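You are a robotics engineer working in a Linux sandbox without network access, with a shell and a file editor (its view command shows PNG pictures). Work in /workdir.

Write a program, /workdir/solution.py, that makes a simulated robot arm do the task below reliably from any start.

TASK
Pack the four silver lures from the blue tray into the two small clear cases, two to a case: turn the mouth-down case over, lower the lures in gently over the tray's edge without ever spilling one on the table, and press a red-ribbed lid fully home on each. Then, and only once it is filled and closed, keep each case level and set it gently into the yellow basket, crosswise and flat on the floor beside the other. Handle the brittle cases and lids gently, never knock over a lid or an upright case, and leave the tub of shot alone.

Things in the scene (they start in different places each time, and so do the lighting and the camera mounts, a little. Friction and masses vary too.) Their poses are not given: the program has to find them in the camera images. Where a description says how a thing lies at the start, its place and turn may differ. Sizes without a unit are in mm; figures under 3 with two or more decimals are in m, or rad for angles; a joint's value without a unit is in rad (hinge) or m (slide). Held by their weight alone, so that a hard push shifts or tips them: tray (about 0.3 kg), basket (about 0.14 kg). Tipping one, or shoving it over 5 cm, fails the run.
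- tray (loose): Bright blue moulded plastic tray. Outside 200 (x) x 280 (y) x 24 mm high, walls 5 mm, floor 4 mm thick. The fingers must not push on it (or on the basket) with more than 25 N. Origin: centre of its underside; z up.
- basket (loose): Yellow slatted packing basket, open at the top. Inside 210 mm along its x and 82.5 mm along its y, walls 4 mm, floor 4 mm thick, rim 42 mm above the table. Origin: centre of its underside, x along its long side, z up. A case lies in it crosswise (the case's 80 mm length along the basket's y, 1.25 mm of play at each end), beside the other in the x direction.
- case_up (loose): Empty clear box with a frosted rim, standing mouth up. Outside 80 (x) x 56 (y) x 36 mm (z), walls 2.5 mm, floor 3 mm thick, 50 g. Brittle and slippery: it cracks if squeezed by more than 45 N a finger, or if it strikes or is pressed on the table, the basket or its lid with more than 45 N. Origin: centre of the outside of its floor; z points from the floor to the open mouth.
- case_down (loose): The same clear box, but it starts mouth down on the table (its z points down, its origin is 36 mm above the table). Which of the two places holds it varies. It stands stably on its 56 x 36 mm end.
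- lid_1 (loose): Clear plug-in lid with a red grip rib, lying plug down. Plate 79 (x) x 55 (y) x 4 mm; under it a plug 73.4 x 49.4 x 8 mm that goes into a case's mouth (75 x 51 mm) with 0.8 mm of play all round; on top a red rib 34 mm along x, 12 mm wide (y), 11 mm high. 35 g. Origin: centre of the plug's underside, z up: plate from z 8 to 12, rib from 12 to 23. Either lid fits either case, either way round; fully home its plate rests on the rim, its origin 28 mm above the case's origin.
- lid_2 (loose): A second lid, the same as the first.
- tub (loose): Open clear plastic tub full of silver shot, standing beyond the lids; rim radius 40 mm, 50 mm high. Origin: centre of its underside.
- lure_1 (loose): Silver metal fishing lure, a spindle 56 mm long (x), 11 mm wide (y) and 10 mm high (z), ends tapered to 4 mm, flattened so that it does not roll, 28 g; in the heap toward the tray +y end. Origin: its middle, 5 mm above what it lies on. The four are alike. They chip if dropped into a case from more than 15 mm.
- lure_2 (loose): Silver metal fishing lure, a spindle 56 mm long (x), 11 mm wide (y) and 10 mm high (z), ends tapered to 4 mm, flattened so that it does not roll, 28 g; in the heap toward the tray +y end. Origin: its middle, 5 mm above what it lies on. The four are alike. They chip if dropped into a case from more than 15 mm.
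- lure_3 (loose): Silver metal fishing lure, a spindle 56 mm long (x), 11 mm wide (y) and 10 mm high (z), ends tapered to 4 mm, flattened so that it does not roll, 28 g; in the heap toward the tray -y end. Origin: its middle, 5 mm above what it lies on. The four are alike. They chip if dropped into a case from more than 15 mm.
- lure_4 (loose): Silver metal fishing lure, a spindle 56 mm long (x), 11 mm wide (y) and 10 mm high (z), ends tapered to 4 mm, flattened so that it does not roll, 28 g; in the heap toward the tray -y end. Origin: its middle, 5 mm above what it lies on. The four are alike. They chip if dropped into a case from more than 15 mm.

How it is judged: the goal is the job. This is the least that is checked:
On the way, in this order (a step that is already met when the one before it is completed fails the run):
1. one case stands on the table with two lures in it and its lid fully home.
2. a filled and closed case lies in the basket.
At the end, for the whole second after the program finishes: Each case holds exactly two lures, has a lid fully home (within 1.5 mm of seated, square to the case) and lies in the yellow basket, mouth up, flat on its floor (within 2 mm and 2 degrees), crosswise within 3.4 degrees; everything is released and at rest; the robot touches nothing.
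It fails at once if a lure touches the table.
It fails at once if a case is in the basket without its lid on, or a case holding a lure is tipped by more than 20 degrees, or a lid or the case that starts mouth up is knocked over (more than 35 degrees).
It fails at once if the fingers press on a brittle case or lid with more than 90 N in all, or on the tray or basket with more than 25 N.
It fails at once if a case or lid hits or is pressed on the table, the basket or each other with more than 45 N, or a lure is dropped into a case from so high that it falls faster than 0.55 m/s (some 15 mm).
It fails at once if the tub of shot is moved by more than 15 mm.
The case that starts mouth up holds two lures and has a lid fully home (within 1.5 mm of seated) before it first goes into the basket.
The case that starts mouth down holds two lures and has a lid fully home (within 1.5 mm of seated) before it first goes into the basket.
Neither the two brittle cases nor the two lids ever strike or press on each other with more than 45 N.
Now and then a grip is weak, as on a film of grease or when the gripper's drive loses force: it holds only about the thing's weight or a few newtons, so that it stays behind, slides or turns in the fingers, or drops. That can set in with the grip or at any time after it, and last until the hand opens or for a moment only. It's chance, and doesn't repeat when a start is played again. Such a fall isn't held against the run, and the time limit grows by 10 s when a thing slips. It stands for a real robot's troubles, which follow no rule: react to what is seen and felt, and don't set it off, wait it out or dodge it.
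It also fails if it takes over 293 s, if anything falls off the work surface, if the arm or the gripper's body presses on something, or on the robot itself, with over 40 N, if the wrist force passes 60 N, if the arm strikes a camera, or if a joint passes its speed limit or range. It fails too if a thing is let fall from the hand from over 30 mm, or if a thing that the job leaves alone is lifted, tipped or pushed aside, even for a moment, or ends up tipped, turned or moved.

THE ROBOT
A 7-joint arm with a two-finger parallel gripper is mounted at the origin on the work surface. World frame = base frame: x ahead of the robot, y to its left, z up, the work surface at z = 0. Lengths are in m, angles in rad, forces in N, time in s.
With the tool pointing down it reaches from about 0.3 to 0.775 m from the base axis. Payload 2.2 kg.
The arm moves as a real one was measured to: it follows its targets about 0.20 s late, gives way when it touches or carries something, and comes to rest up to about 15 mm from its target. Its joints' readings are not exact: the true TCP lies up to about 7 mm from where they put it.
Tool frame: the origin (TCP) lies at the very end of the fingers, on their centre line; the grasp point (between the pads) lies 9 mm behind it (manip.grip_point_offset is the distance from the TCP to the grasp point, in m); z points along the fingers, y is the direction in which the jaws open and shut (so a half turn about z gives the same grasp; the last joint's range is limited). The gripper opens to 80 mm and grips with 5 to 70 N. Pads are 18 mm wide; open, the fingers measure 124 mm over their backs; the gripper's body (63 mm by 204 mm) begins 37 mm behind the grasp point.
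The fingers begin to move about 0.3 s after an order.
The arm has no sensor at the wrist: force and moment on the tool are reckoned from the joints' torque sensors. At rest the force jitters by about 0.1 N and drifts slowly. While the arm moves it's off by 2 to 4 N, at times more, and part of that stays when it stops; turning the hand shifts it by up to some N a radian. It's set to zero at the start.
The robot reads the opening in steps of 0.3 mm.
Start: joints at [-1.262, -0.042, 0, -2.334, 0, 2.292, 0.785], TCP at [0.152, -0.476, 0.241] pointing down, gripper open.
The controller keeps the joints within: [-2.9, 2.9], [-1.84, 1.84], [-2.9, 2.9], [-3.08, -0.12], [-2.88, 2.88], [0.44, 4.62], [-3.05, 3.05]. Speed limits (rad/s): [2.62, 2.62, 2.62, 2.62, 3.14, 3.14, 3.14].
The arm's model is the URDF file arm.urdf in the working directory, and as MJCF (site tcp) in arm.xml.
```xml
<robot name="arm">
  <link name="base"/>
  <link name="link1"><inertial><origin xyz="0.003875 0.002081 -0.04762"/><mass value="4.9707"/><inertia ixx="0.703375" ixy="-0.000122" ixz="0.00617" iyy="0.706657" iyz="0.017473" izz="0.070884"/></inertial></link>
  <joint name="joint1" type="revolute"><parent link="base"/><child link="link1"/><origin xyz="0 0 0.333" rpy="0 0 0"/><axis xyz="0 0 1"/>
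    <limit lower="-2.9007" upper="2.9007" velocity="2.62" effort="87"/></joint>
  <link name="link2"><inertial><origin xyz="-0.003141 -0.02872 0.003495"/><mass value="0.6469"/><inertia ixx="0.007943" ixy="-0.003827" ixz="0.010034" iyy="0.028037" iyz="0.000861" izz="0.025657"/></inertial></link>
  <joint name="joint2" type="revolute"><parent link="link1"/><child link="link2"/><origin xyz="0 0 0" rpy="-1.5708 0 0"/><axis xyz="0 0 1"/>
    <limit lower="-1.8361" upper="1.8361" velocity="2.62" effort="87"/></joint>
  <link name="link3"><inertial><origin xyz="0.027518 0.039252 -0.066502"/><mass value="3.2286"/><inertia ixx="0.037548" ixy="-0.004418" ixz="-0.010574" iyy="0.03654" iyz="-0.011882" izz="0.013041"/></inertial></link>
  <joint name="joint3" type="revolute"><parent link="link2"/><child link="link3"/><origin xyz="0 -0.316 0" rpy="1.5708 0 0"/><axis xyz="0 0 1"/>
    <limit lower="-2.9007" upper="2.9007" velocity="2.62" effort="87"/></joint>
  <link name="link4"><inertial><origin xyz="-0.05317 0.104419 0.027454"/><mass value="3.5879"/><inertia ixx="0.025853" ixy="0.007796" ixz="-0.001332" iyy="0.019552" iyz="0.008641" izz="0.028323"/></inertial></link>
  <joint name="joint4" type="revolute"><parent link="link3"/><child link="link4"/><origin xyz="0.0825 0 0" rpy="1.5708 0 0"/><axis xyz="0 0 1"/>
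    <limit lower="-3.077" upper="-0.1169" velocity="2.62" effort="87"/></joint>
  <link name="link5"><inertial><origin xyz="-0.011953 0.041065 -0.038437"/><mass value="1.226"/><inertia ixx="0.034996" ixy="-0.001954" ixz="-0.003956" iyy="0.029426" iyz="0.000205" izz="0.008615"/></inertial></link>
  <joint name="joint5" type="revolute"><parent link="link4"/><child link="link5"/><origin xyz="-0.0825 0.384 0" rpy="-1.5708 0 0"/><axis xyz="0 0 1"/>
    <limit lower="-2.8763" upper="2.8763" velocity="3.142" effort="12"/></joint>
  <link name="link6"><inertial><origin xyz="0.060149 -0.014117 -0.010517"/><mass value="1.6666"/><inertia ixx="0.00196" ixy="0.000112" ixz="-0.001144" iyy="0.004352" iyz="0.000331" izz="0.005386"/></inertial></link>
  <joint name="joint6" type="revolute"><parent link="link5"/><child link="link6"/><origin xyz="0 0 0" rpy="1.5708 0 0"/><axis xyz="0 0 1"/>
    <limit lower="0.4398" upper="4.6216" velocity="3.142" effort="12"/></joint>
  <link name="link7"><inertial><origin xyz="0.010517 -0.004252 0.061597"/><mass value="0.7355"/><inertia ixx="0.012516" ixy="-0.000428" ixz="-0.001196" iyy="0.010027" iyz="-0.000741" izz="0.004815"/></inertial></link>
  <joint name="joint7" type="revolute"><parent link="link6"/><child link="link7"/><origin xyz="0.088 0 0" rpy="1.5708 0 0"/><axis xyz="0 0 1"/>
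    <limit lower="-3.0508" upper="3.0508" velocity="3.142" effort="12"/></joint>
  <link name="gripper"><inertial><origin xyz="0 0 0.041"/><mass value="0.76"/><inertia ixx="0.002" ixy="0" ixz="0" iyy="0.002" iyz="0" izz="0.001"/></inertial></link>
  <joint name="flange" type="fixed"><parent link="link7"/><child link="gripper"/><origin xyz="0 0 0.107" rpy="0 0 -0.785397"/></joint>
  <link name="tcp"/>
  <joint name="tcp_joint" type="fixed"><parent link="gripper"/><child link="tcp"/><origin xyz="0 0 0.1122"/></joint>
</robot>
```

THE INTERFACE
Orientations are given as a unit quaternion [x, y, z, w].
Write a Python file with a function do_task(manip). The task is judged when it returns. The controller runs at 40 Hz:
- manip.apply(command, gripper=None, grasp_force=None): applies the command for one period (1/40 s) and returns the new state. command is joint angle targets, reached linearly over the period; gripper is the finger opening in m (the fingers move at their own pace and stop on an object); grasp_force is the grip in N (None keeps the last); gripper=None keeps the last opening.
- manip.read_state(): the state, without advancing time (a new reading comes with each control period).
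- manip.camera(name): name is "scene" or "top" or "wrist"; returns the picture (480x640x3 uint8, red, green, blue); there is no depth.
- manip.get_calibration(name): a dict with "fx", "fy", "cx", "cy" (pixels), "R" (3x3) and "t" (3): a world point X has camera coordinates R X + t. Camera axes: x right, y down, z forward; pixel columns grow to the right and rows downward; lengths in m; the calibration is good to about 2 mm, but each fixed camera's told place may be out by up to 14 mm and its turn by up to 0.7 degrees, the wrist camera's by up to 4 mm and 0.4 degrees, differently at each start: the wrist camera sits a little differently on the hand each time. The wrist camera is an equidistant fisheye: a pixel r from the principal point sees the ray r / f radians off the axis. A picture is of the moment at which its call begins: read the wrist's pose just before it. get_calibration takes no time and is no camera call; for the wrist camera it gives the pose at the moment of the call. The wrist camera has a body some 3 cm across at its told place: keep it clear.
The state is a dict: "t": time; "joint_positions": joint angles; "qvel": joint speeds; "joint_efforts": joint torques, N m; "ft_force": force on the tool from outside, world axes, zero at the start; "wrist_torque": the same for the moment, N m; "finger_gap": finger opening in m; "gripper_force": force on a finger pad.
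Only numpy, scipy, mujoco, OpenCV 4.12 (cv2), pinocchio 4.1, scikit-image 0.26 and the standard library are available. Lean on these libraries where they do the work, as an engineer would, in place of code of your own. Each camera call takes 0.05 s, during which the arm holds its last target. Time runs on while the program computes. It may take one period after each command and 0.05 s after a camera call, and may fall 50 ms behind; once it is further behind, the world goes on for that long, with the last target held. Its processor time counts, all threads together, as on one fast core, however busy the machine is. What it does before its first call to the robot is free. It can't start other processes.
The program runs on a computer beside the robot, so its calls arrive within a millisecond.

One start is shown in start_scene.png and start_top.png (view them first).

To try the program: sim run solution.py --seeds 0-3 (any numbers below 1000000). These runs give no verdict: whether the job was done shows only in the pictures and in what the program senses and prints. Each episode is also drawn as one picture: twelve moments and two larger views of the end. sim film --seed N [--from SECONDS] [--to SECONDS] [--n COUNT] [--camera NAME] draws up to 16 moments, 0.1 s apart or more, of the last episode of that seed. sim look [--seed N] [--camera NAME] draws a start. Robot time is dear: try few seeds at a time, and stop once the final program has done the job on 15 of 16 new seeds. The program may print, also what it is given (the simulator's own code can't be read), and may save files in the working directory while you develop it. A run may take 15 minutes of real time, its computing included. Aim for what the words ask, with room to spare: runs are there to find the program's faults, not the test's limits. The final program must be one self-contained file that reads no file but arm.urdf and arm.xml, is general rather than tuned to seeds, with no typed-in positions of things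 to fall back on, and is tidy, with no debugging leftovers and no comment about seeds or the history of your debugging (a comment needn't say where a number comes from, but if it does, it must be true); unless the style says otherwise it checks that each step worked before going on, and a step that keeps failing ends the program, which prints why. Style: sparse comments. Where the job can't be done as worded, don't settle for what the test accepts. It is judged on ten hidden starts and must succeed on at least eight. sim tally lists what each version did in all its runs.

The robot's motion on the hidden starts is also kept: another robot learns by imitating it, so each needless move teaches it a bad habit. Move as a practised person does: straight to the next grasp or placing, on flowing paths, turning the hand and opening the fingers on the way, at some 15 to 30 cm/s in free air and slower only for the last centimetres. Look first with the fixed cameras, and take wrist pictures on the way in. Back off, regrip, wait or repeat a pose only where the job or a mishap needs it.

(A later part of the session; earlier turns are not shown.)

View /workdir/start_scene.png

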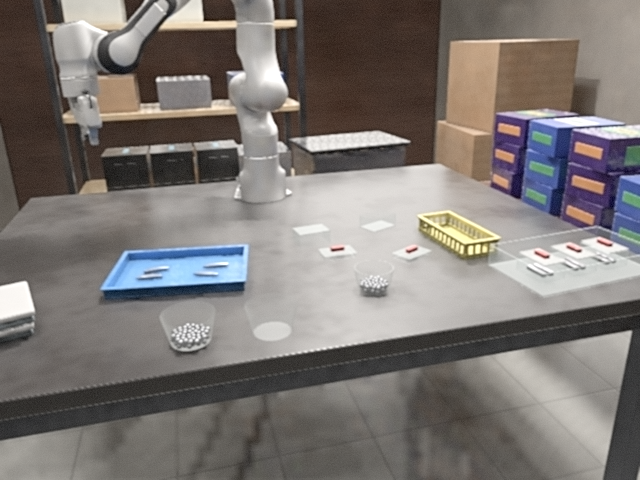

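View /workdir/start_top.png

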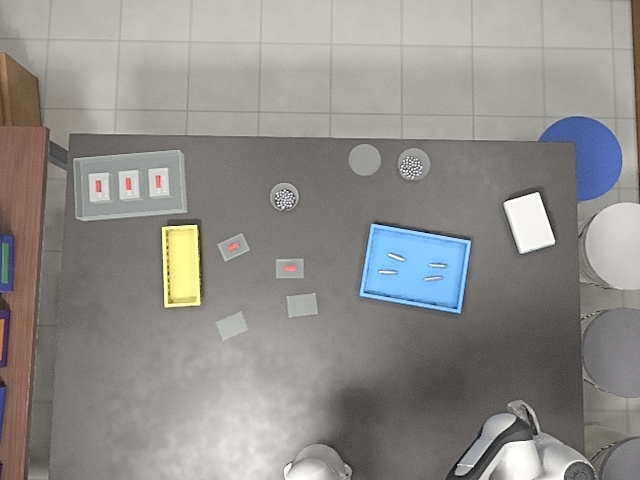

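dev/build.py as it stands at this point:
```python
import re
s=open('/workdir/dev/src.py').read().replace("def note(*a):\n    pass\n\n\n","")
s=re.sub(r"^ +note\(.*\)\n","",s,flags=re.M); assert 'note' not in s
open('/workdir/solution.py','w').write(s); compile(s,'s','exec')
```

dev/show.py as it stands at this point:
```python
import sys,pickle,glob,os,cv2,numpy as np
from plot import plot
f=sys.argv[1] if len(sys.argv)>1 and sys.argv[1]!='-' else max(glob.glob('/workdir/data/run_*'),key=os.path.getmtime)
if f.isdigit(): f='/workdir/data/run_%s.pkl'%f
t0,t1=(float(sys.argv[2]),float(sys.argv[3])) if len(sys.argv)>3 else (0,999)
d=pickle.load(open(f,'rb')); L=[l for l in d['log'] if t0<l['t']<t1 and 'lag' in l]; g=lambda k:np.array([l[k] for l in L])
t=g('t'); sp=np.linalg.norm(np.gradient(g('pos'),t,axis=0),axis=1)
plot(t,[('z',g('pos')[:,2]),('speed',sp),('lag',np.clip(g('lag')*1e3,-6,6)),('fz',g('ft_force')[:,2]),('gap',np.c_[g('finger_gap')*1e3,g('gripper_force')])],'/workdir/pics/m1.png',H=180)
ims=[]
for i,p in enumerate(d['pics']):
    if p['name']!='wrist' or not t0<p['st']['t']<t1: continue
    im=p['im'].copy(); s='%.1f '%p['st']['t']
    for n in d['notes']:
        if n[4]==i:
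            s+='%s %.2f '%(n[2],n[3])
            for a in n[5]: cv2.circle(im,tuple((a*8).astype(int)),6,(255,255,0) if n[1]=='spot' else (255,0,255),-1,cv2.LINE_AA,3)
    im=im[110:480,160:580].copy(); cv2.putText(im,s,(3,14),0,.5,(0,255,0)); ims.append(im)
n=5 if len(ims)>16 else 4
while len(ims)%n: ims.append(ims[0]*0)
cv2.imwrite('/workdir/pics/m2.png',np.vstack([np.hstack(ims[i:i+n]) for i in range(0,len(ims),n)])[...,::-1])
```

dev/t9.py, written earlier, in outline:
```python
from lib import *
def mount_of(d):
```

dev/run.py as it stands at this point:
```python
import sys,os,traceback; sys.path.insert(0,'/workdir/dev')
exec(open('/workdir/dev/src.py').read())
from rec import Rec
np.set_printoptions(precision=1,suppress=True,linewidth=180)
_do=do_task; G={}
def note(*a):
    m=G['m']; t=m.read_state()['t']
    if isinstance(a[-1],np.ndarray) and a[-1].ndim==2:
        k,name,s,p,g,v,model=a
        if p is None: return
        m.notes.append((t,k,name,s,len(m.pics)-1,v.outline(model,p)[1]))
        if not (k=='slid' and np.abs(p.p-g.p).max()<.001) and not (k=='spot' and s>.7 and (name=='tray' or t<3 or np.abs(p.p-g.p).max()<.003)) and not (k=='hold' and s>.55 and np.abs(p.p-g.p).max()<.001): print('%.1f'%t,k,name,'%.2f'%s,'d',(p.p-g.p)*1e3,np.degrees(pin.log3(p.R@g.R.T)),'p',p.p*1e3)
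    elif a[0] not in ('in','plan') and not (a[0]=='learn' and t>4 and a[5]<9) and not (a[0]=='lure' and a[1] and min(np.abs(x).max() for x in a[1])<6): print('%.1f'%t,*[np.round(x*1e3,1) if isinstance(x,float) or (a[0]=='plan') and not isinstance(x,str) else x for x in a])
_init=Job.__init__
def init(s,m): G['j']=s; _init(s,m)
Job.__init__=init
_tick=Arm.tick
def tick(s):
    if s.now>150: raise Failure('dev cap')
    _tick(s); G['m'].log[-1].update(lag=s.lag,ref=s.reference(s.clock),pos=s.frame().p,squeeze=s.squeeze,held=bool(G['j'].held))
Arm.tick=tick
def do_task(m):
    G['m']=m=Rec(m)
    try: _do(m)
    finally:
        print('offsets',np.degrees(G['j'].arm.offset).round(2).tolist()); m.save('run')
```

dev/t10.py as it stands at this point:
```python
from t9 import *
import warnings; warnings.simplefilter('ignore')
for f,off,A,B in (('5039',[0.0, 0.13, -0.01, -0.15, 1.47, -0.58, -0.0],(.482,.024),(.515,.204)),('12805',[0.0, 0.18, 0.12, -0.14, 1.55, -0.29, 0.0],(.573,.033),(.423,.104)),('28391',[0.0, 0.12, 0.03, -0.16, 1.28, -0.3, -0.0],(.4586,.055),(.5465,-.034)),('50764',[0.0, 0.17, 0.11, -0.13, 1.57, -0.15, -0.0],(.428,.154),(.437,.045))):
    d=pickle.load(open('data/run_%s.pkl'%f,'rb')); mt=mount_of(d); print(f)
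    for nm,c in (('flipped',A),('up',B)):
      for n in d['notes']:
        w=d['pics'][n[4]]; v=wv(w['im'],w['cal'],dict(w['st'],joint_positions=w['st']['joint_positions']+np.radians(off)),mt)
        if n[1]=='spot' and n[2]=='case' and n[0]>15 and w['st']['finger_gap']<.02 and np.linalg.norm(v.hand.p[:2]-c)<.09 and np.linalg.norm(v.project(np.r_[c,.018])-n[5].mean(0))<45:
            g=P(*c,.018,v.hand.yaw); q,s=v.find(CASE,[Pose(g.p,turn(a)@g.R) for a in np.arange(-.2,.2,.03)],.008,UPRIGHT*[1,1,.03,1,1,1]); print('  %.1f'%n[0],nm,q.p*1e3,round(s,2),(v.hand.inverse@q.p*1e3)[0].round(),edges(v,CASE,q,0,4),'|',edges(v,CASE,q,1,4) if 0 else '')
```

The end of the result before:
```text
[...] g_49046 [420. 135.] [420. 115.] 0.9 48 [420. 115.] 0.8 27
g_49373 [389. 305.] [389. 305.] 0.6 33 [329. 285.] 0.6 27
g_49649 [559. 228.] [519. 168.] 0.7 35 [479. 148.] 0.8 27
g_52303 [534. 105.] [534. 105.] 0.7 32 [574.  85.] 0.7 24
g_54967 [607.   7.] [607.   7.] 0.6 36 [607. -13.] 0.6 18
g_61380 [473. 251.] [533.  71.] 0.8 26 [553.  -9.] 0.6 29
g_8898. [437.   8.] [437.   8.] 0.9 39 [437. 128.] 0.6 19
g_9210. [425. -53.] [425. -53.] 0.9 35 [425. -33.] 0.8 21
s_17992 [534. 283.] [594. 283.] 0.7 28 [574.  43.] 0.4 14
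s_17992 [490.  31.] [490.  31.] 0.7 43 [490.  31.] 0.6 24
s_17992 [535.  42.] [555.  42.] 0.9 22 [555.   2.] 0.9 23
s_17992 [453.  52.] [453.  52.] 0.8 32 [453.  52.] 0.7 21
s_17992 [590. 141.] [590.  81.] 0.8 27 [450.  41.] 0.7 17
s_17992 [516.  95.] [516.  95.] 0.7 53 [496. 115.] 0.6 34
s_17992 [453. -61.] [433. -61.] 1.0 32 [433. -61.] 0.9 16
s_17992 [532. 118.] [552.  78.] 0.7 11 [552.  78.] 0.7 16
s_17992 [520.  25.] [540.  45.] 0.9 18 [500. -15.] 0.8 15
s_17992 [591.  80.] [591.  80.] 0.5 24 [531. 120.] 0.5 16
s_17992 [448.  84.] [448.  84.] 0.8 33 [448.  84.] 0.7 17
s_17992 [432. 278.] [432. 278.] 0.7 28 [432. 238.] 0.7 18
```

```bash
cd /workdir; python3 dev/build.py; python3 -m pyflakes solution.py 2>&1 | head; awk 'length>120' solution.py | head; sim run solution.py --seeds 200-203 | cut -c1-170 | head -60
```

```text
        inside, outside = (-self.sample(self.channel(RED), pixels[rim, None] + outward[:, None] * d[:, None]).mean(axis=1)
seed 200: stopped at 12.02 s: joint 6 passed its speed limit (12.02 s, 4.28 s of it while the program computed)
  peaks (forces smoothed over 0.04 s; joint_speed as a share of its limit): {'wrist_N': 59.19, 'joint_speed': 1.16}
  printed:
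    3.9 s: the case is not where it was
    5.1 s: cannot find the case
    7.0 s: cannot find the case
    10.0 s: the case is not where it was
seed 201: ran (63.09 s, 0.19 s of it while the program computed)
  peaks (forces smoothed over 0.04 s; joint_speed as a share of its limit): {'wrist_N': 8.49, 'joint_speed': 0.68}
seed 202: ran (67.43 s, 0.26 s of it while the program computed)
  peaks (forces smoothed over 0.04 s; joint_speed as a share of its limit): {'wrist_N': 9.49, 'joint_speed': 0.72}
seed 203: ran (73.83 s, 2.38 s of it while the program computed)
  peaks (forces smoothed over 0.04 s; joint_speed as a share of its limit): {'wrist_N': 7.69, 'joint_speed': 0.52}
  printed:
    45.7 s: the fingers missed the lid
    49.2 s: cannot tell how the lid sits in the fingers
    55.5 s: cannot tell how the lid sits in the fingers
    61.9 s: cannot tell how the lid sits in the fingers
    68.1 s: cannot tell how the lid sits in the fingers
    Stopped: the same step keeps failing: cannot tell how the lid sits in the fingers
seed 200 drawn, picture: /workdir/pics/film_86_200.png
seed 201 drawn, picture: /workdir/pics/film_86_201.png
seed 202 drawn, picture: /workdir/pics/film_86_202.png
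seed 203 drawn, picture: /workdir/pics/film_86_203.png
4 run
```

View /workdir/pics/film_86_200.png

View /workdir/pics/film_86_203.png

```bash
cd /workdir; sed "s/s.now>150/s.now>5.5/" dev/run.py > dev/run5.py; sim run dev/run5.py --seeds 200 | cut -c1-170; python3 dev/show.py - 0 6; sim film --seed 203 --from 42 --to 50 --n 16 --camera wrist
```

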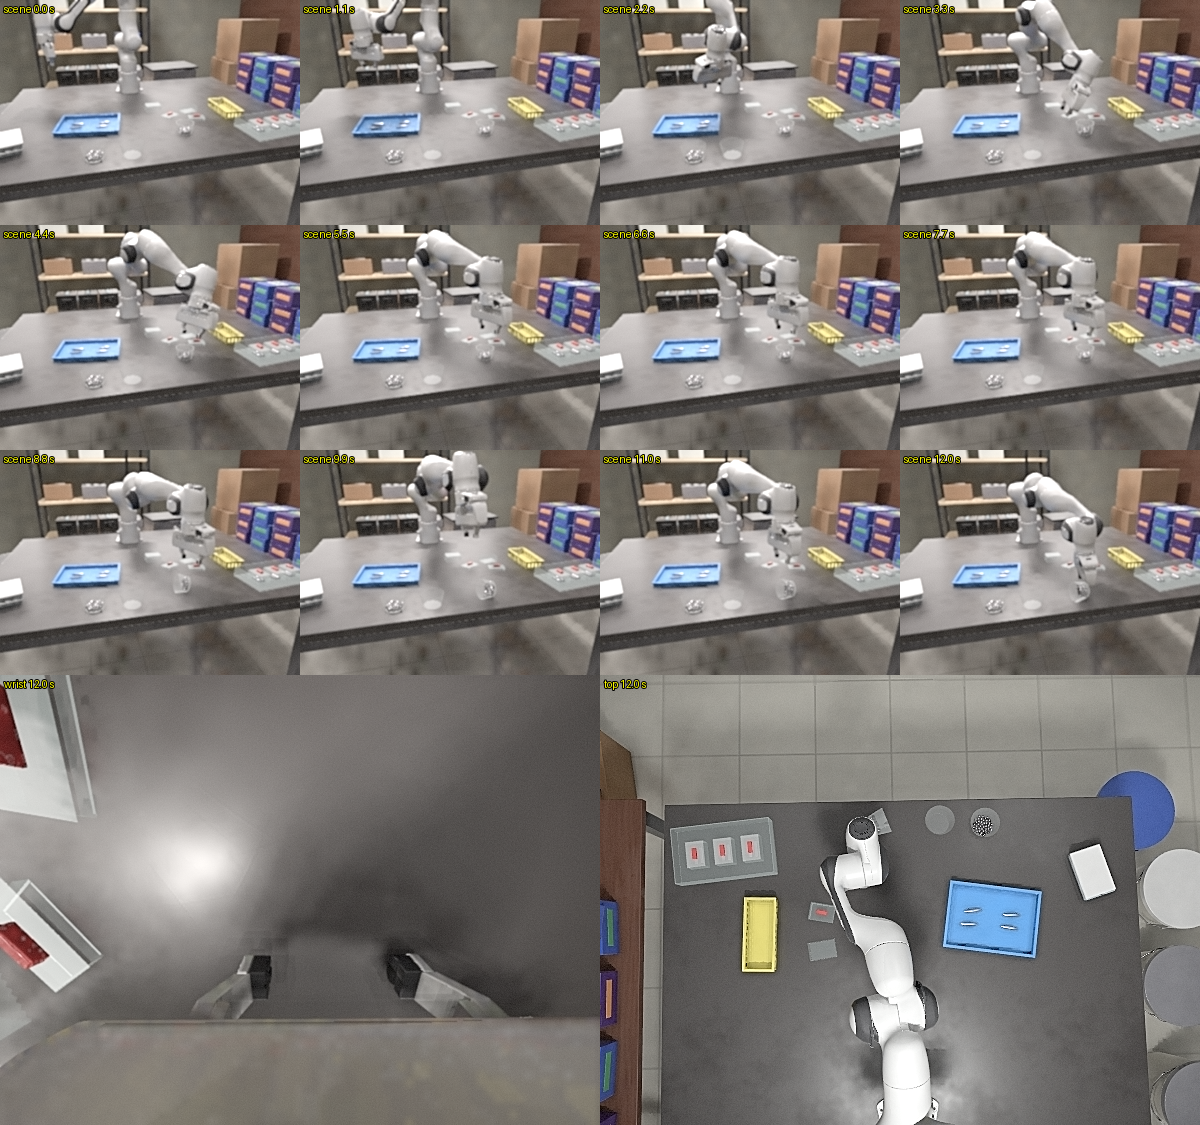

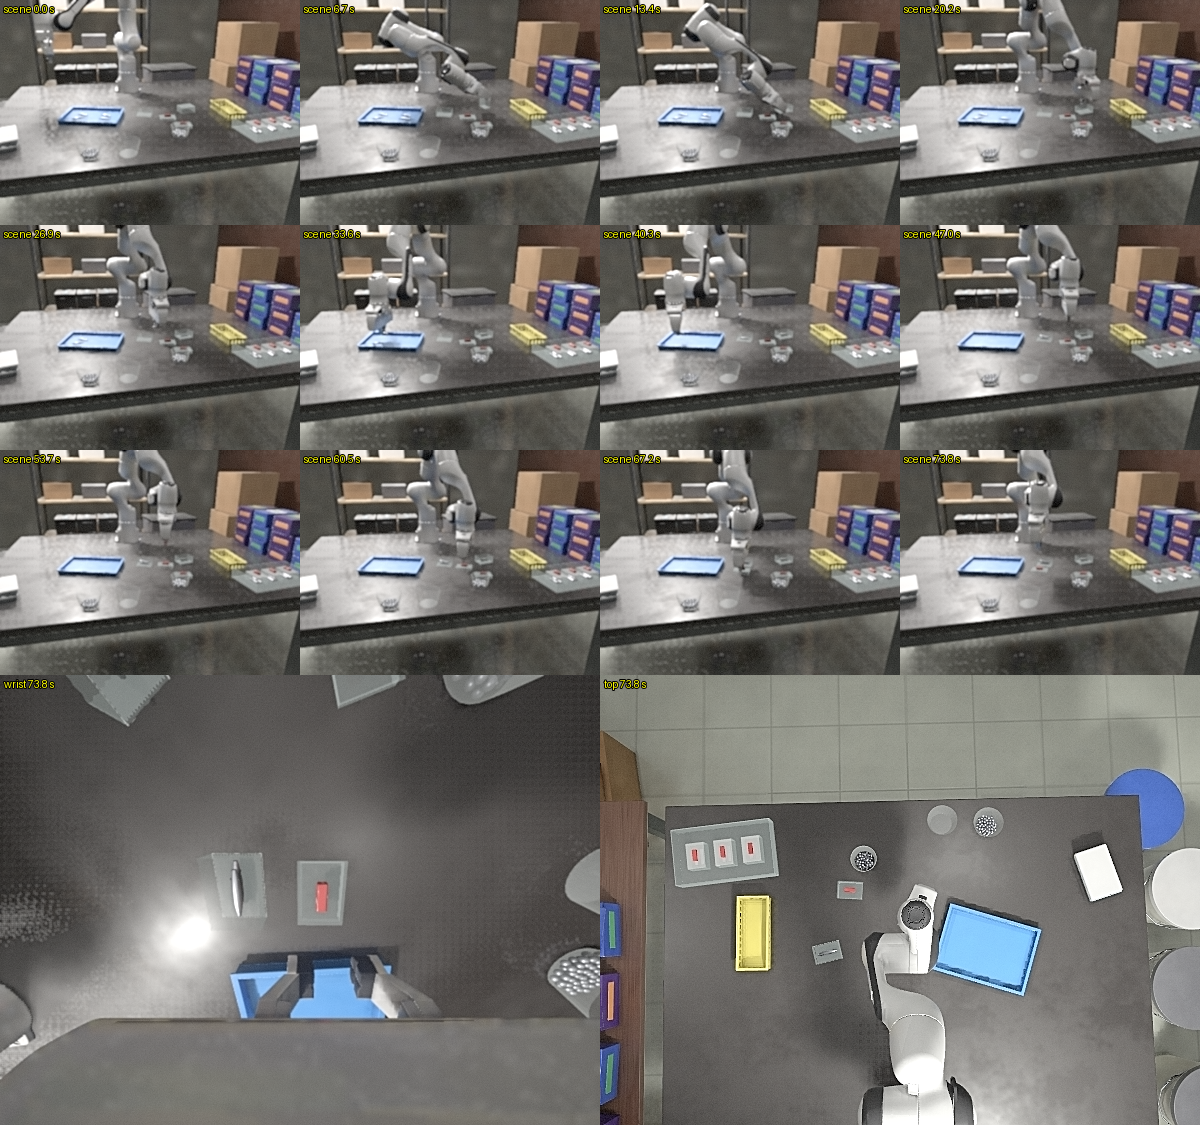

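```text
seed 200: ran (7.55 s, 1.35 s of it while the program computed)
  peaks (forces smoothed over 0.04 s; joint_speed as a share of its limit): {'wrist_N': 2.98, 'joint_speed': 0.35}
  printed:
    2.9 learn case [ 0.   0.  -1.4  0.2 13.7] 3.0 12.0 1 840.7
    3.6 spot case 0.15 d [-15.6 -22.7   3.6] [ 0.   0.  -4.1] p [735.3 125.4  21.6]
    3.9 spot case 0.16 d [-11.2 -20.9   0.7] [ 0.  -0.  -0.6] p [739.7 127.1  18.7]
    3.9 s: the case is not where it was
    6.2 recover case 0.34 d [-11.3  -3.2   0. ] [-0.  -0.  37.6] p [739.6 144.8  18. ]
    5.0 s: cannot find the case
    Stopped: dev cap
    offsets [0.0, 0.23, 0.03, -0.18, 1.37, -0.49, 0.0]
    saved /workdir/data/run_10649.pkl
seed 200 drawn, picture: /workdir/pics/film_87_200.png
1 run
picture: /workdir/pics/part_0_203.png
```

View /workdir/pics/part_0_203.png

```bash
cd /workdir; sed "s/s.now>150/s.now>53/; s/ and not (a\[0\]=='learn' and t>4 and a\[5\]<9)//" dev/run.py > dev/run5.py; sim run dev/run5.py --seeds 203 | cut -c1-170; python3 dev/show.py - 41 54
```

View /workdir/pics/m2.png

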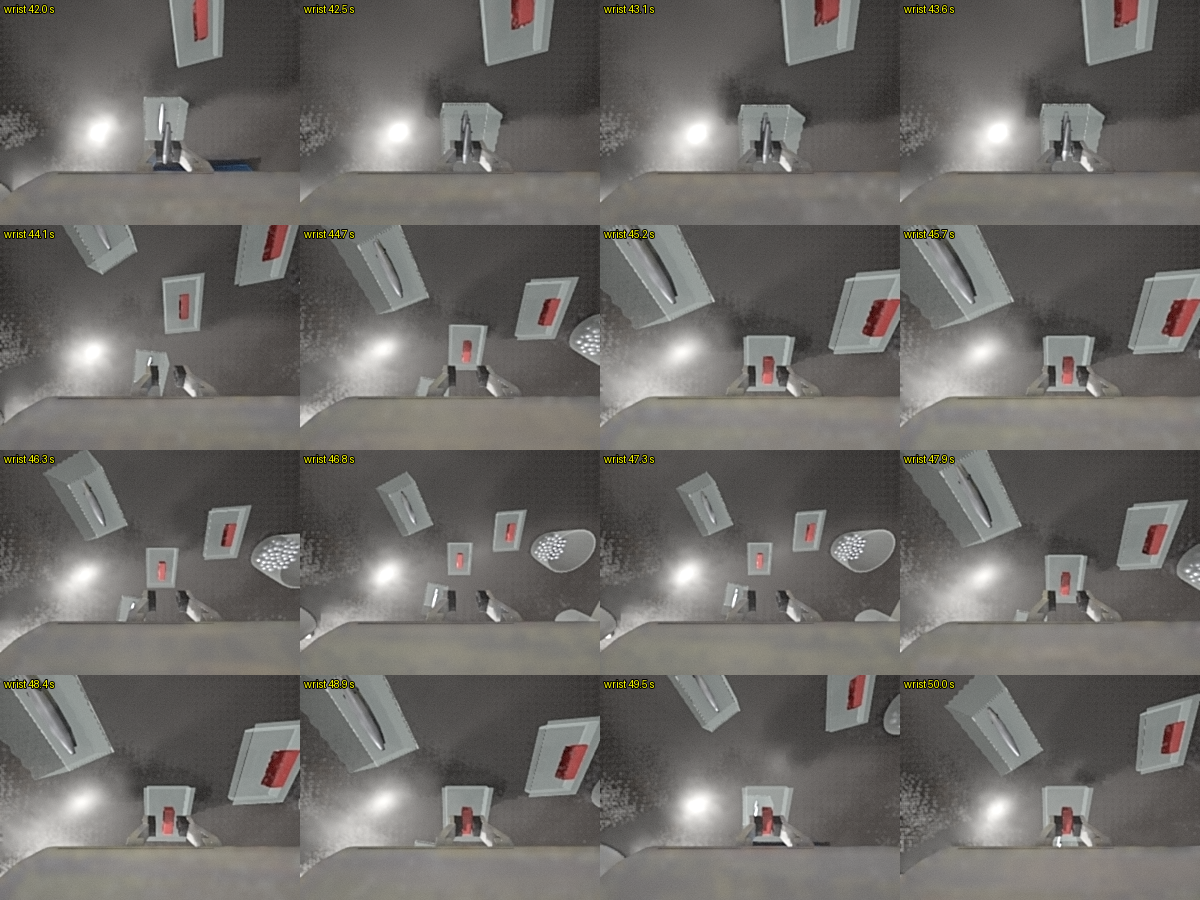

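```text
seed 203: ran (54.31 s, 3.83 s of it while the program computed)
  peaks (forces smoothed over 0.04 s; joint_speed as a share of its limit): {'wrist_N': 5.46, 'joint_speed': 0.49}
  printed:
    2.8 learn case [ 0.   0.   3.4 -4.6  6. ] 3.0 12.0 3 751.0
    3.4 spot case 0.88 d [5.  0.9 0.9] [-0.  -0.  -2.1] p [476.7 248.   18.9]
    3.4 learn case [ 0.   0.  -0.9  5.  11.9] 10.0 11.0 1 890.4
    3.8 learn case [-1.7  0.  -0.1 -8.9  7.1] 10.7 10.9 10 866.3
    5.2 hold case 0.85 d [-0.5 -1.3 -0. ] [-0.   0.  -0.1] p [-16.7  -1.3   6.5]
    6.2 hold case 0.42 d [-0.6  0.1  0. ] [-0.  0. -0.] p [-17.2  -1.2   6.5]
    6.3 slid case 0.61 d [ 6.5  1.3 16.8] [ 0.  25.6 -0. ] p [-10.1   0.   23.3]
    8.8 set -10.5
    9.2 s: the case did not come down flat
    11.6 recover case 0.70 d [ 12.  -66.4  -0.1] [ 0.   0.  -0.6] p [488.5 180.8  39.9]
    11.6 mouth [-181.6   19.8  142.4] [4.8 6.6]
    12.8 spot case 0.76 d [ 5.  -8.6  0. ] [-0.  -0.   1.1] p [493.5 172.2  40. ]
    12.8 learn case [ 0.  0. -0.  0. -0.] 9.2 2.1 0 756.0
    14.8 s: the fingers missed the case
    18.4 recover case 0.78 d [-11.8   6.4  12.1] [ 92.9 144.8 -16. ] p [481.7 178.6  52.1]
    16.5 s: cannot tell which way up the case is
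    21.1 recover case 0.74 d [ 11.9 -15.4 -34.5] [ 62.6  75.5 -80.1] p [493.6 163.2  17.6]
    21.1 mouth [ 39.2 -66.6 204.4] [5.6 2. ]
    22.8 learn tray [ 0.   0.   4.2 -1.5  9.7] 9.2 2.1 13 1000.0
    26.0 spot case 0.88 d [ 6.2 -5.3 -1.6] [-0.  -0.   0.4] p [499.8 158.   16.4]
    26.0 learn case [0.  0.  1.6 2.5 0.6] 9.4 2.1 3 877.8
    30.0 learn tray [ 0.   0.   0.8 -1.6 -4.6] 9.8 2.1 1 1000.0
    33.2 learn case [ 0.   0.   1.1 -6.   9.6] 10.0 2.1 4 860.2
    37.2 learn tray [ 0.   0.  -0.2  3.8 -2. ] 10.2 2.1 1 1000.0
    40.2 spot case 0.83 d [ 6.1  3.1 -0.4] [ 0.   0.  -0.9] p [485.2  16.2  17.6]
    40.2 learn case [  0.    0.    1.5 -22.7 -16.2] 10.2 2.1 9 787.4
    44.3 learn tray [0.  0.  0.3 6.7 6.2] 10.2 2.1 1 1000.0
    47.4 learn case [ 0.   0.   1.1 -0.2 13.2] 10.3 2.1 4 875.0
    50.1 spot lid 0.99 d [5.7 3.  0.4] [ 0.  -0.  -1.6] p [563.6 120.7   0.4]
    50.1 learn lid [ 0.   0.  -0.4 -0.3 11.7] 10.5 2.1 2 986.4
    51.8 hold lid 0.93 d [ 0.2 -1.5  0.1] [-0. -0. -0.] p [-0.4 -1.5 16.3]
    Stopped: dev cap
    offsets [-0.0, -0.14, -0.04, 0.07, 2.24, -0.16, -0.0]
    saved /workdir/data/run_48648.pkl
seed 203 drawn, picture: /workdir/pics/film_88_203.png
1 run
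```

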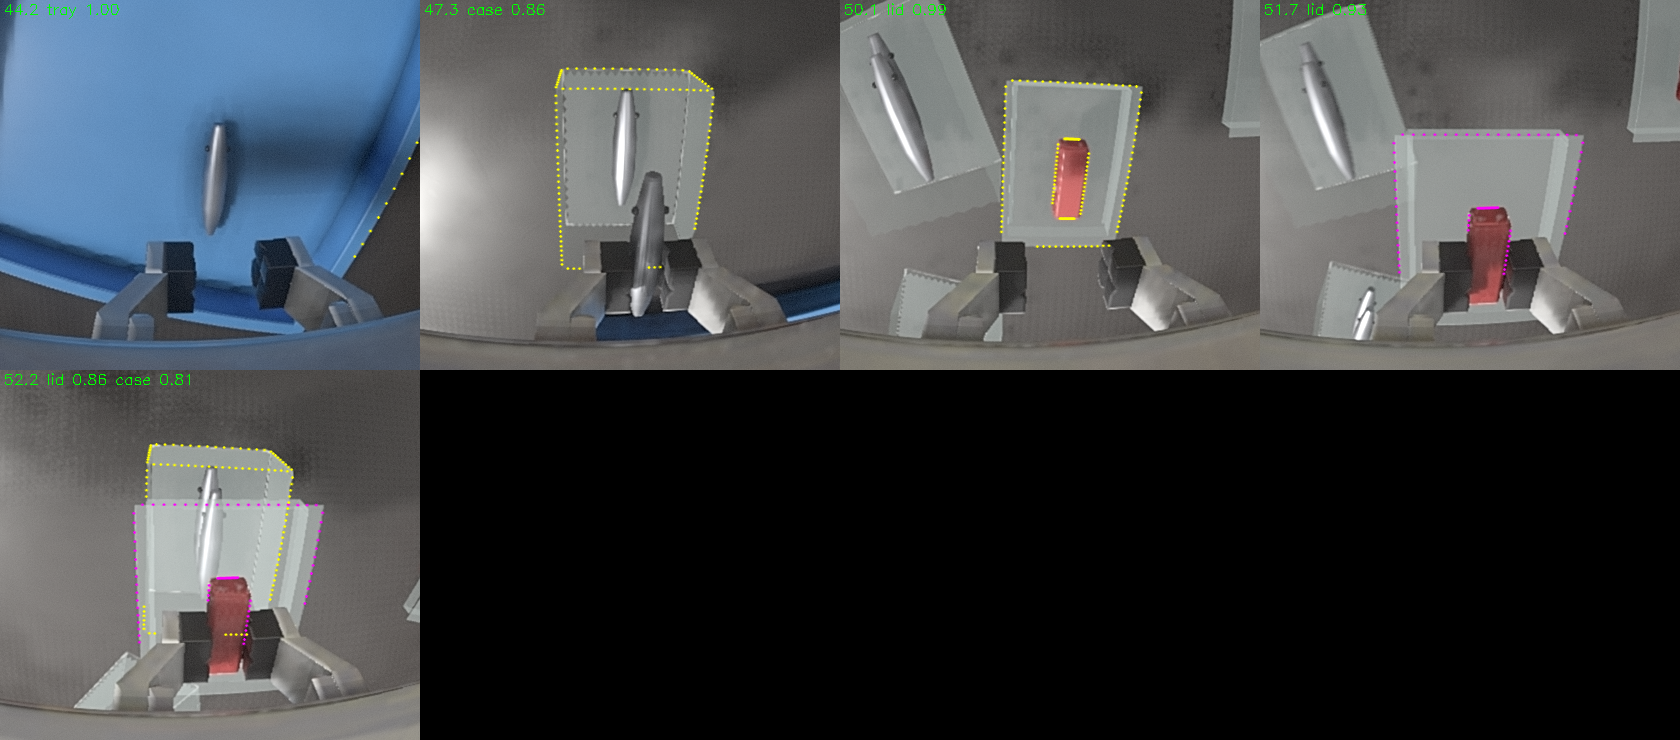

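```bash
cd /workdir/dev; cat > t23.py <<'E'
from t9 import *
ims=[]; items=[]
for f in sorted(glob.glob('data/g_*'))+sorted(glob.glob('data/s_*')):
    d=pickle.load(open(f,'rb')); items.append((f[5:12],d['wrist'],d['wrist_cal'],d['state']))
for f in ('48648','10649','23978','25672','43857','34430','37716','24593','7331'):
    d=pickle.load(open('data/run_%s.pkl'%f,'rb')); w=d['pics'][2]; items.append((f,w['im'],w['cal'],w['st']))
def views():
    for f,im,cal,st in items:
        hand=Pose(*base.fk(st['joint_positions'])); told=hand.inverse@Pose(cal['t'],cal['R']).inverse
        v=View(im,cal,st); v.camera=told; yield f,v,st
if __name__=='__main__':
  for f,v,st in views():
    M=finger_edges(st['finger_gap']); q,s=v.find(M,[Pose(np.zeros(3),np.eye(3))],.008,np.array([0.005, 0.005, 0.005, 0.002, 0.002, 0.005]))
    print(f,q.p*1e3,np.degrees(pin.log3(q.R)),round(s,2))
    if s<.93 or f=='48648':
        a=draw(v,[(M,q)],(225,300,500,440),3); cv2.putText(a,f+' %.2f'%s,(300,30),0,1,(0,255,0)); ims.append(a)
  sheet(ims[-10:],2)
E
python3 t23.py
```

View /workdir/pics/m0.png

```text
g_1045. [-1.94  0.13  1.32] [ 0.01 -0.   -0.1 ] 0.98
g_11065 [ 2.12  2.52 -1.84] [ 0.01 -0.   -0.08] 0.98
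g_12025 [-1.41  1.12 -0.88] [ 0.01 -0.   -0.1 ] 0.9
g_12301 [ 1.95  2.33 -0.17] [-0.01  0.    0.11] 0.95
g_16039 [-1.92 -0.76  1.27] [ 0.   -0.   -0.01] 0.98
g_20450 [-1.38 -1.47 -0.46] [ 0.   -0.   -0.01] 0.96
g_21922 [-0.96 -0.24 -1.92] [-0.   -0.    0.03] 0.96
g_23063 [-2.33  0.32 -1.09] [ 0.02 -0.   -0.12] 0.95
g_23820 [ 0.27  2.28 -1.47] [ 0.02 -0.   -0.15] 0.96
g_26909 [ 0.91 -0.63  2.77] [-0.   -0.    0.02] 0.76
g_30355 [ 0.22  3.49 -0.65] [-0.04 -0.    0.28] 0.98
g_30874 [0.53 0.04 3.61] [ 0. -0.  0.] 0.98
g_3095. [-0.45 -1.9   1.11] [-0.03  0.    0.21] 0.95
g_3562. [-3.43 -0.34  1.23] [-0.01 -0.    0.09] 0.98
g_35651 [-2.61  0.1  -1.95] [-0.   -0.   -0.01] 0.77
g_3620. [-2.82 -0.41 -1.34] [-0.03 -0.    0.18] 0.98
g_38703 [-0.08  0.72 -1.86] [ 0.01 -0.   -0.08] 0.98
g_39287 [-1.95  0.86  1.78] [-0.02 -0.    0.17] 0.98
g_39999 [-0.1   1.62 -0.99] [ 0.01 -0.   -0.05] 0.96
g_40307 [-3.05  0.41  1.07] [ 0.01 -0.   -0.07] 0.85
g_42174 [-1.92  1.9  -0.75] [-0.01 -0.    0.1 ] 0.97
g_48544 [ 2.91  0.2  -0.59] [-0.02  0.    0.16] 0.95
g_49046 [ 0.73 -0.1   2.88] [-0.01 -0.    0.06] 0.94
g_49373 [ 0.53  3.77 -1.09] [ 0.01 -0.   -0.1 ] 0.96
g_49649 [-2.51 -1.65  1.31] [-0.    0.    0.04] 0.96
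g_52303 [ 2.57 -2.03  0.41] [-0.03 -0.    0.26] 0.98
g_54967 [-3.99  0.95 -2.53] [-0.04 -0.    0.26] 0.96
g_61380 [ 0.03 -1.28  0.59] [-0.02 -0.    0.15] 0.96
g_8898. [-2.21 -0.92 -1.61] [-0.02 -0.    0.13] 1.0
g_9210. [-0.61  1.28  0.68] [ 0.03 -0.   -0.21] 0.98
s_17992 [-1.74 -2.47 -1.59] [ 0.02 -0.   -0.15] 0.98
s_17992 [-3.53  0.57 -0.37] [-0.02 -0.    0.12] 0.98
s_17992 [-0.02  0.43 -2.08] [-0.01 -0.    0.04] 0.98
s_17992 [-2.44  1.6  -1.76] [ 0.02 -0.   -0.15] 0.98
s_17992 [0.43 0.34 2.2 ] [ 0.01 -0.   -0.05] 0.98
s_17992 [-0.15  1.54 -3.6 ] [ 0.02 -0.   -0.13] 0.97
s_17992 [2.04 1.04 1.39] [-0.02 -0.    0.13] 0.98
s_17992 [-0.2  -0.81 -1.54] [ 0.   -0.   -0.01] 0.96
s_17992 [-2.01 -1.51 -0.75] [-0.02 -0.    0.2 ] 0.95
s_17992 [-2.86 -2.2   0.98] [ 0.02 -0.   -0.14] 0.98
s_17992 [-0.42  1.66 -1.84] [ 0.01 -0.   -0.08] 0.98
s_17992 [-3.44  1.14  0.16] [-0.03 -0.    0.22] 0.99
48648 [ 1.44  2.16 -1.39] [ 0.   -0.   -0.02] 0.94
10649 [ 0.4  -0.81  0.72] [ 0.03 -0.   -0.23] 0.98
23978 [-3.01  0.42  1.18] [-0.   -0.    0.02] 0.79
25672 [-3.39 -0.57 -1.9 ] [-0.02 -0.    0.12] 0.98
43857 [-2.36  0.59 -2.65] [ 0.03 -0.   -0.24] 0.98
34430 [ 1.01 -1.85  1.08] [-0.   -0.    0.02] 0.77
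37716 [ 2.44 -2.84  0.8 ] [ 0.02 -0.   -0.19] 0.96
24593 [-2.18 -2.29 -1.26] [ 0.   -0.   -0.01] 0.8
7331 [-0.51  2.43  0.92] [-0.02 -0.    0.16] 0.95
```

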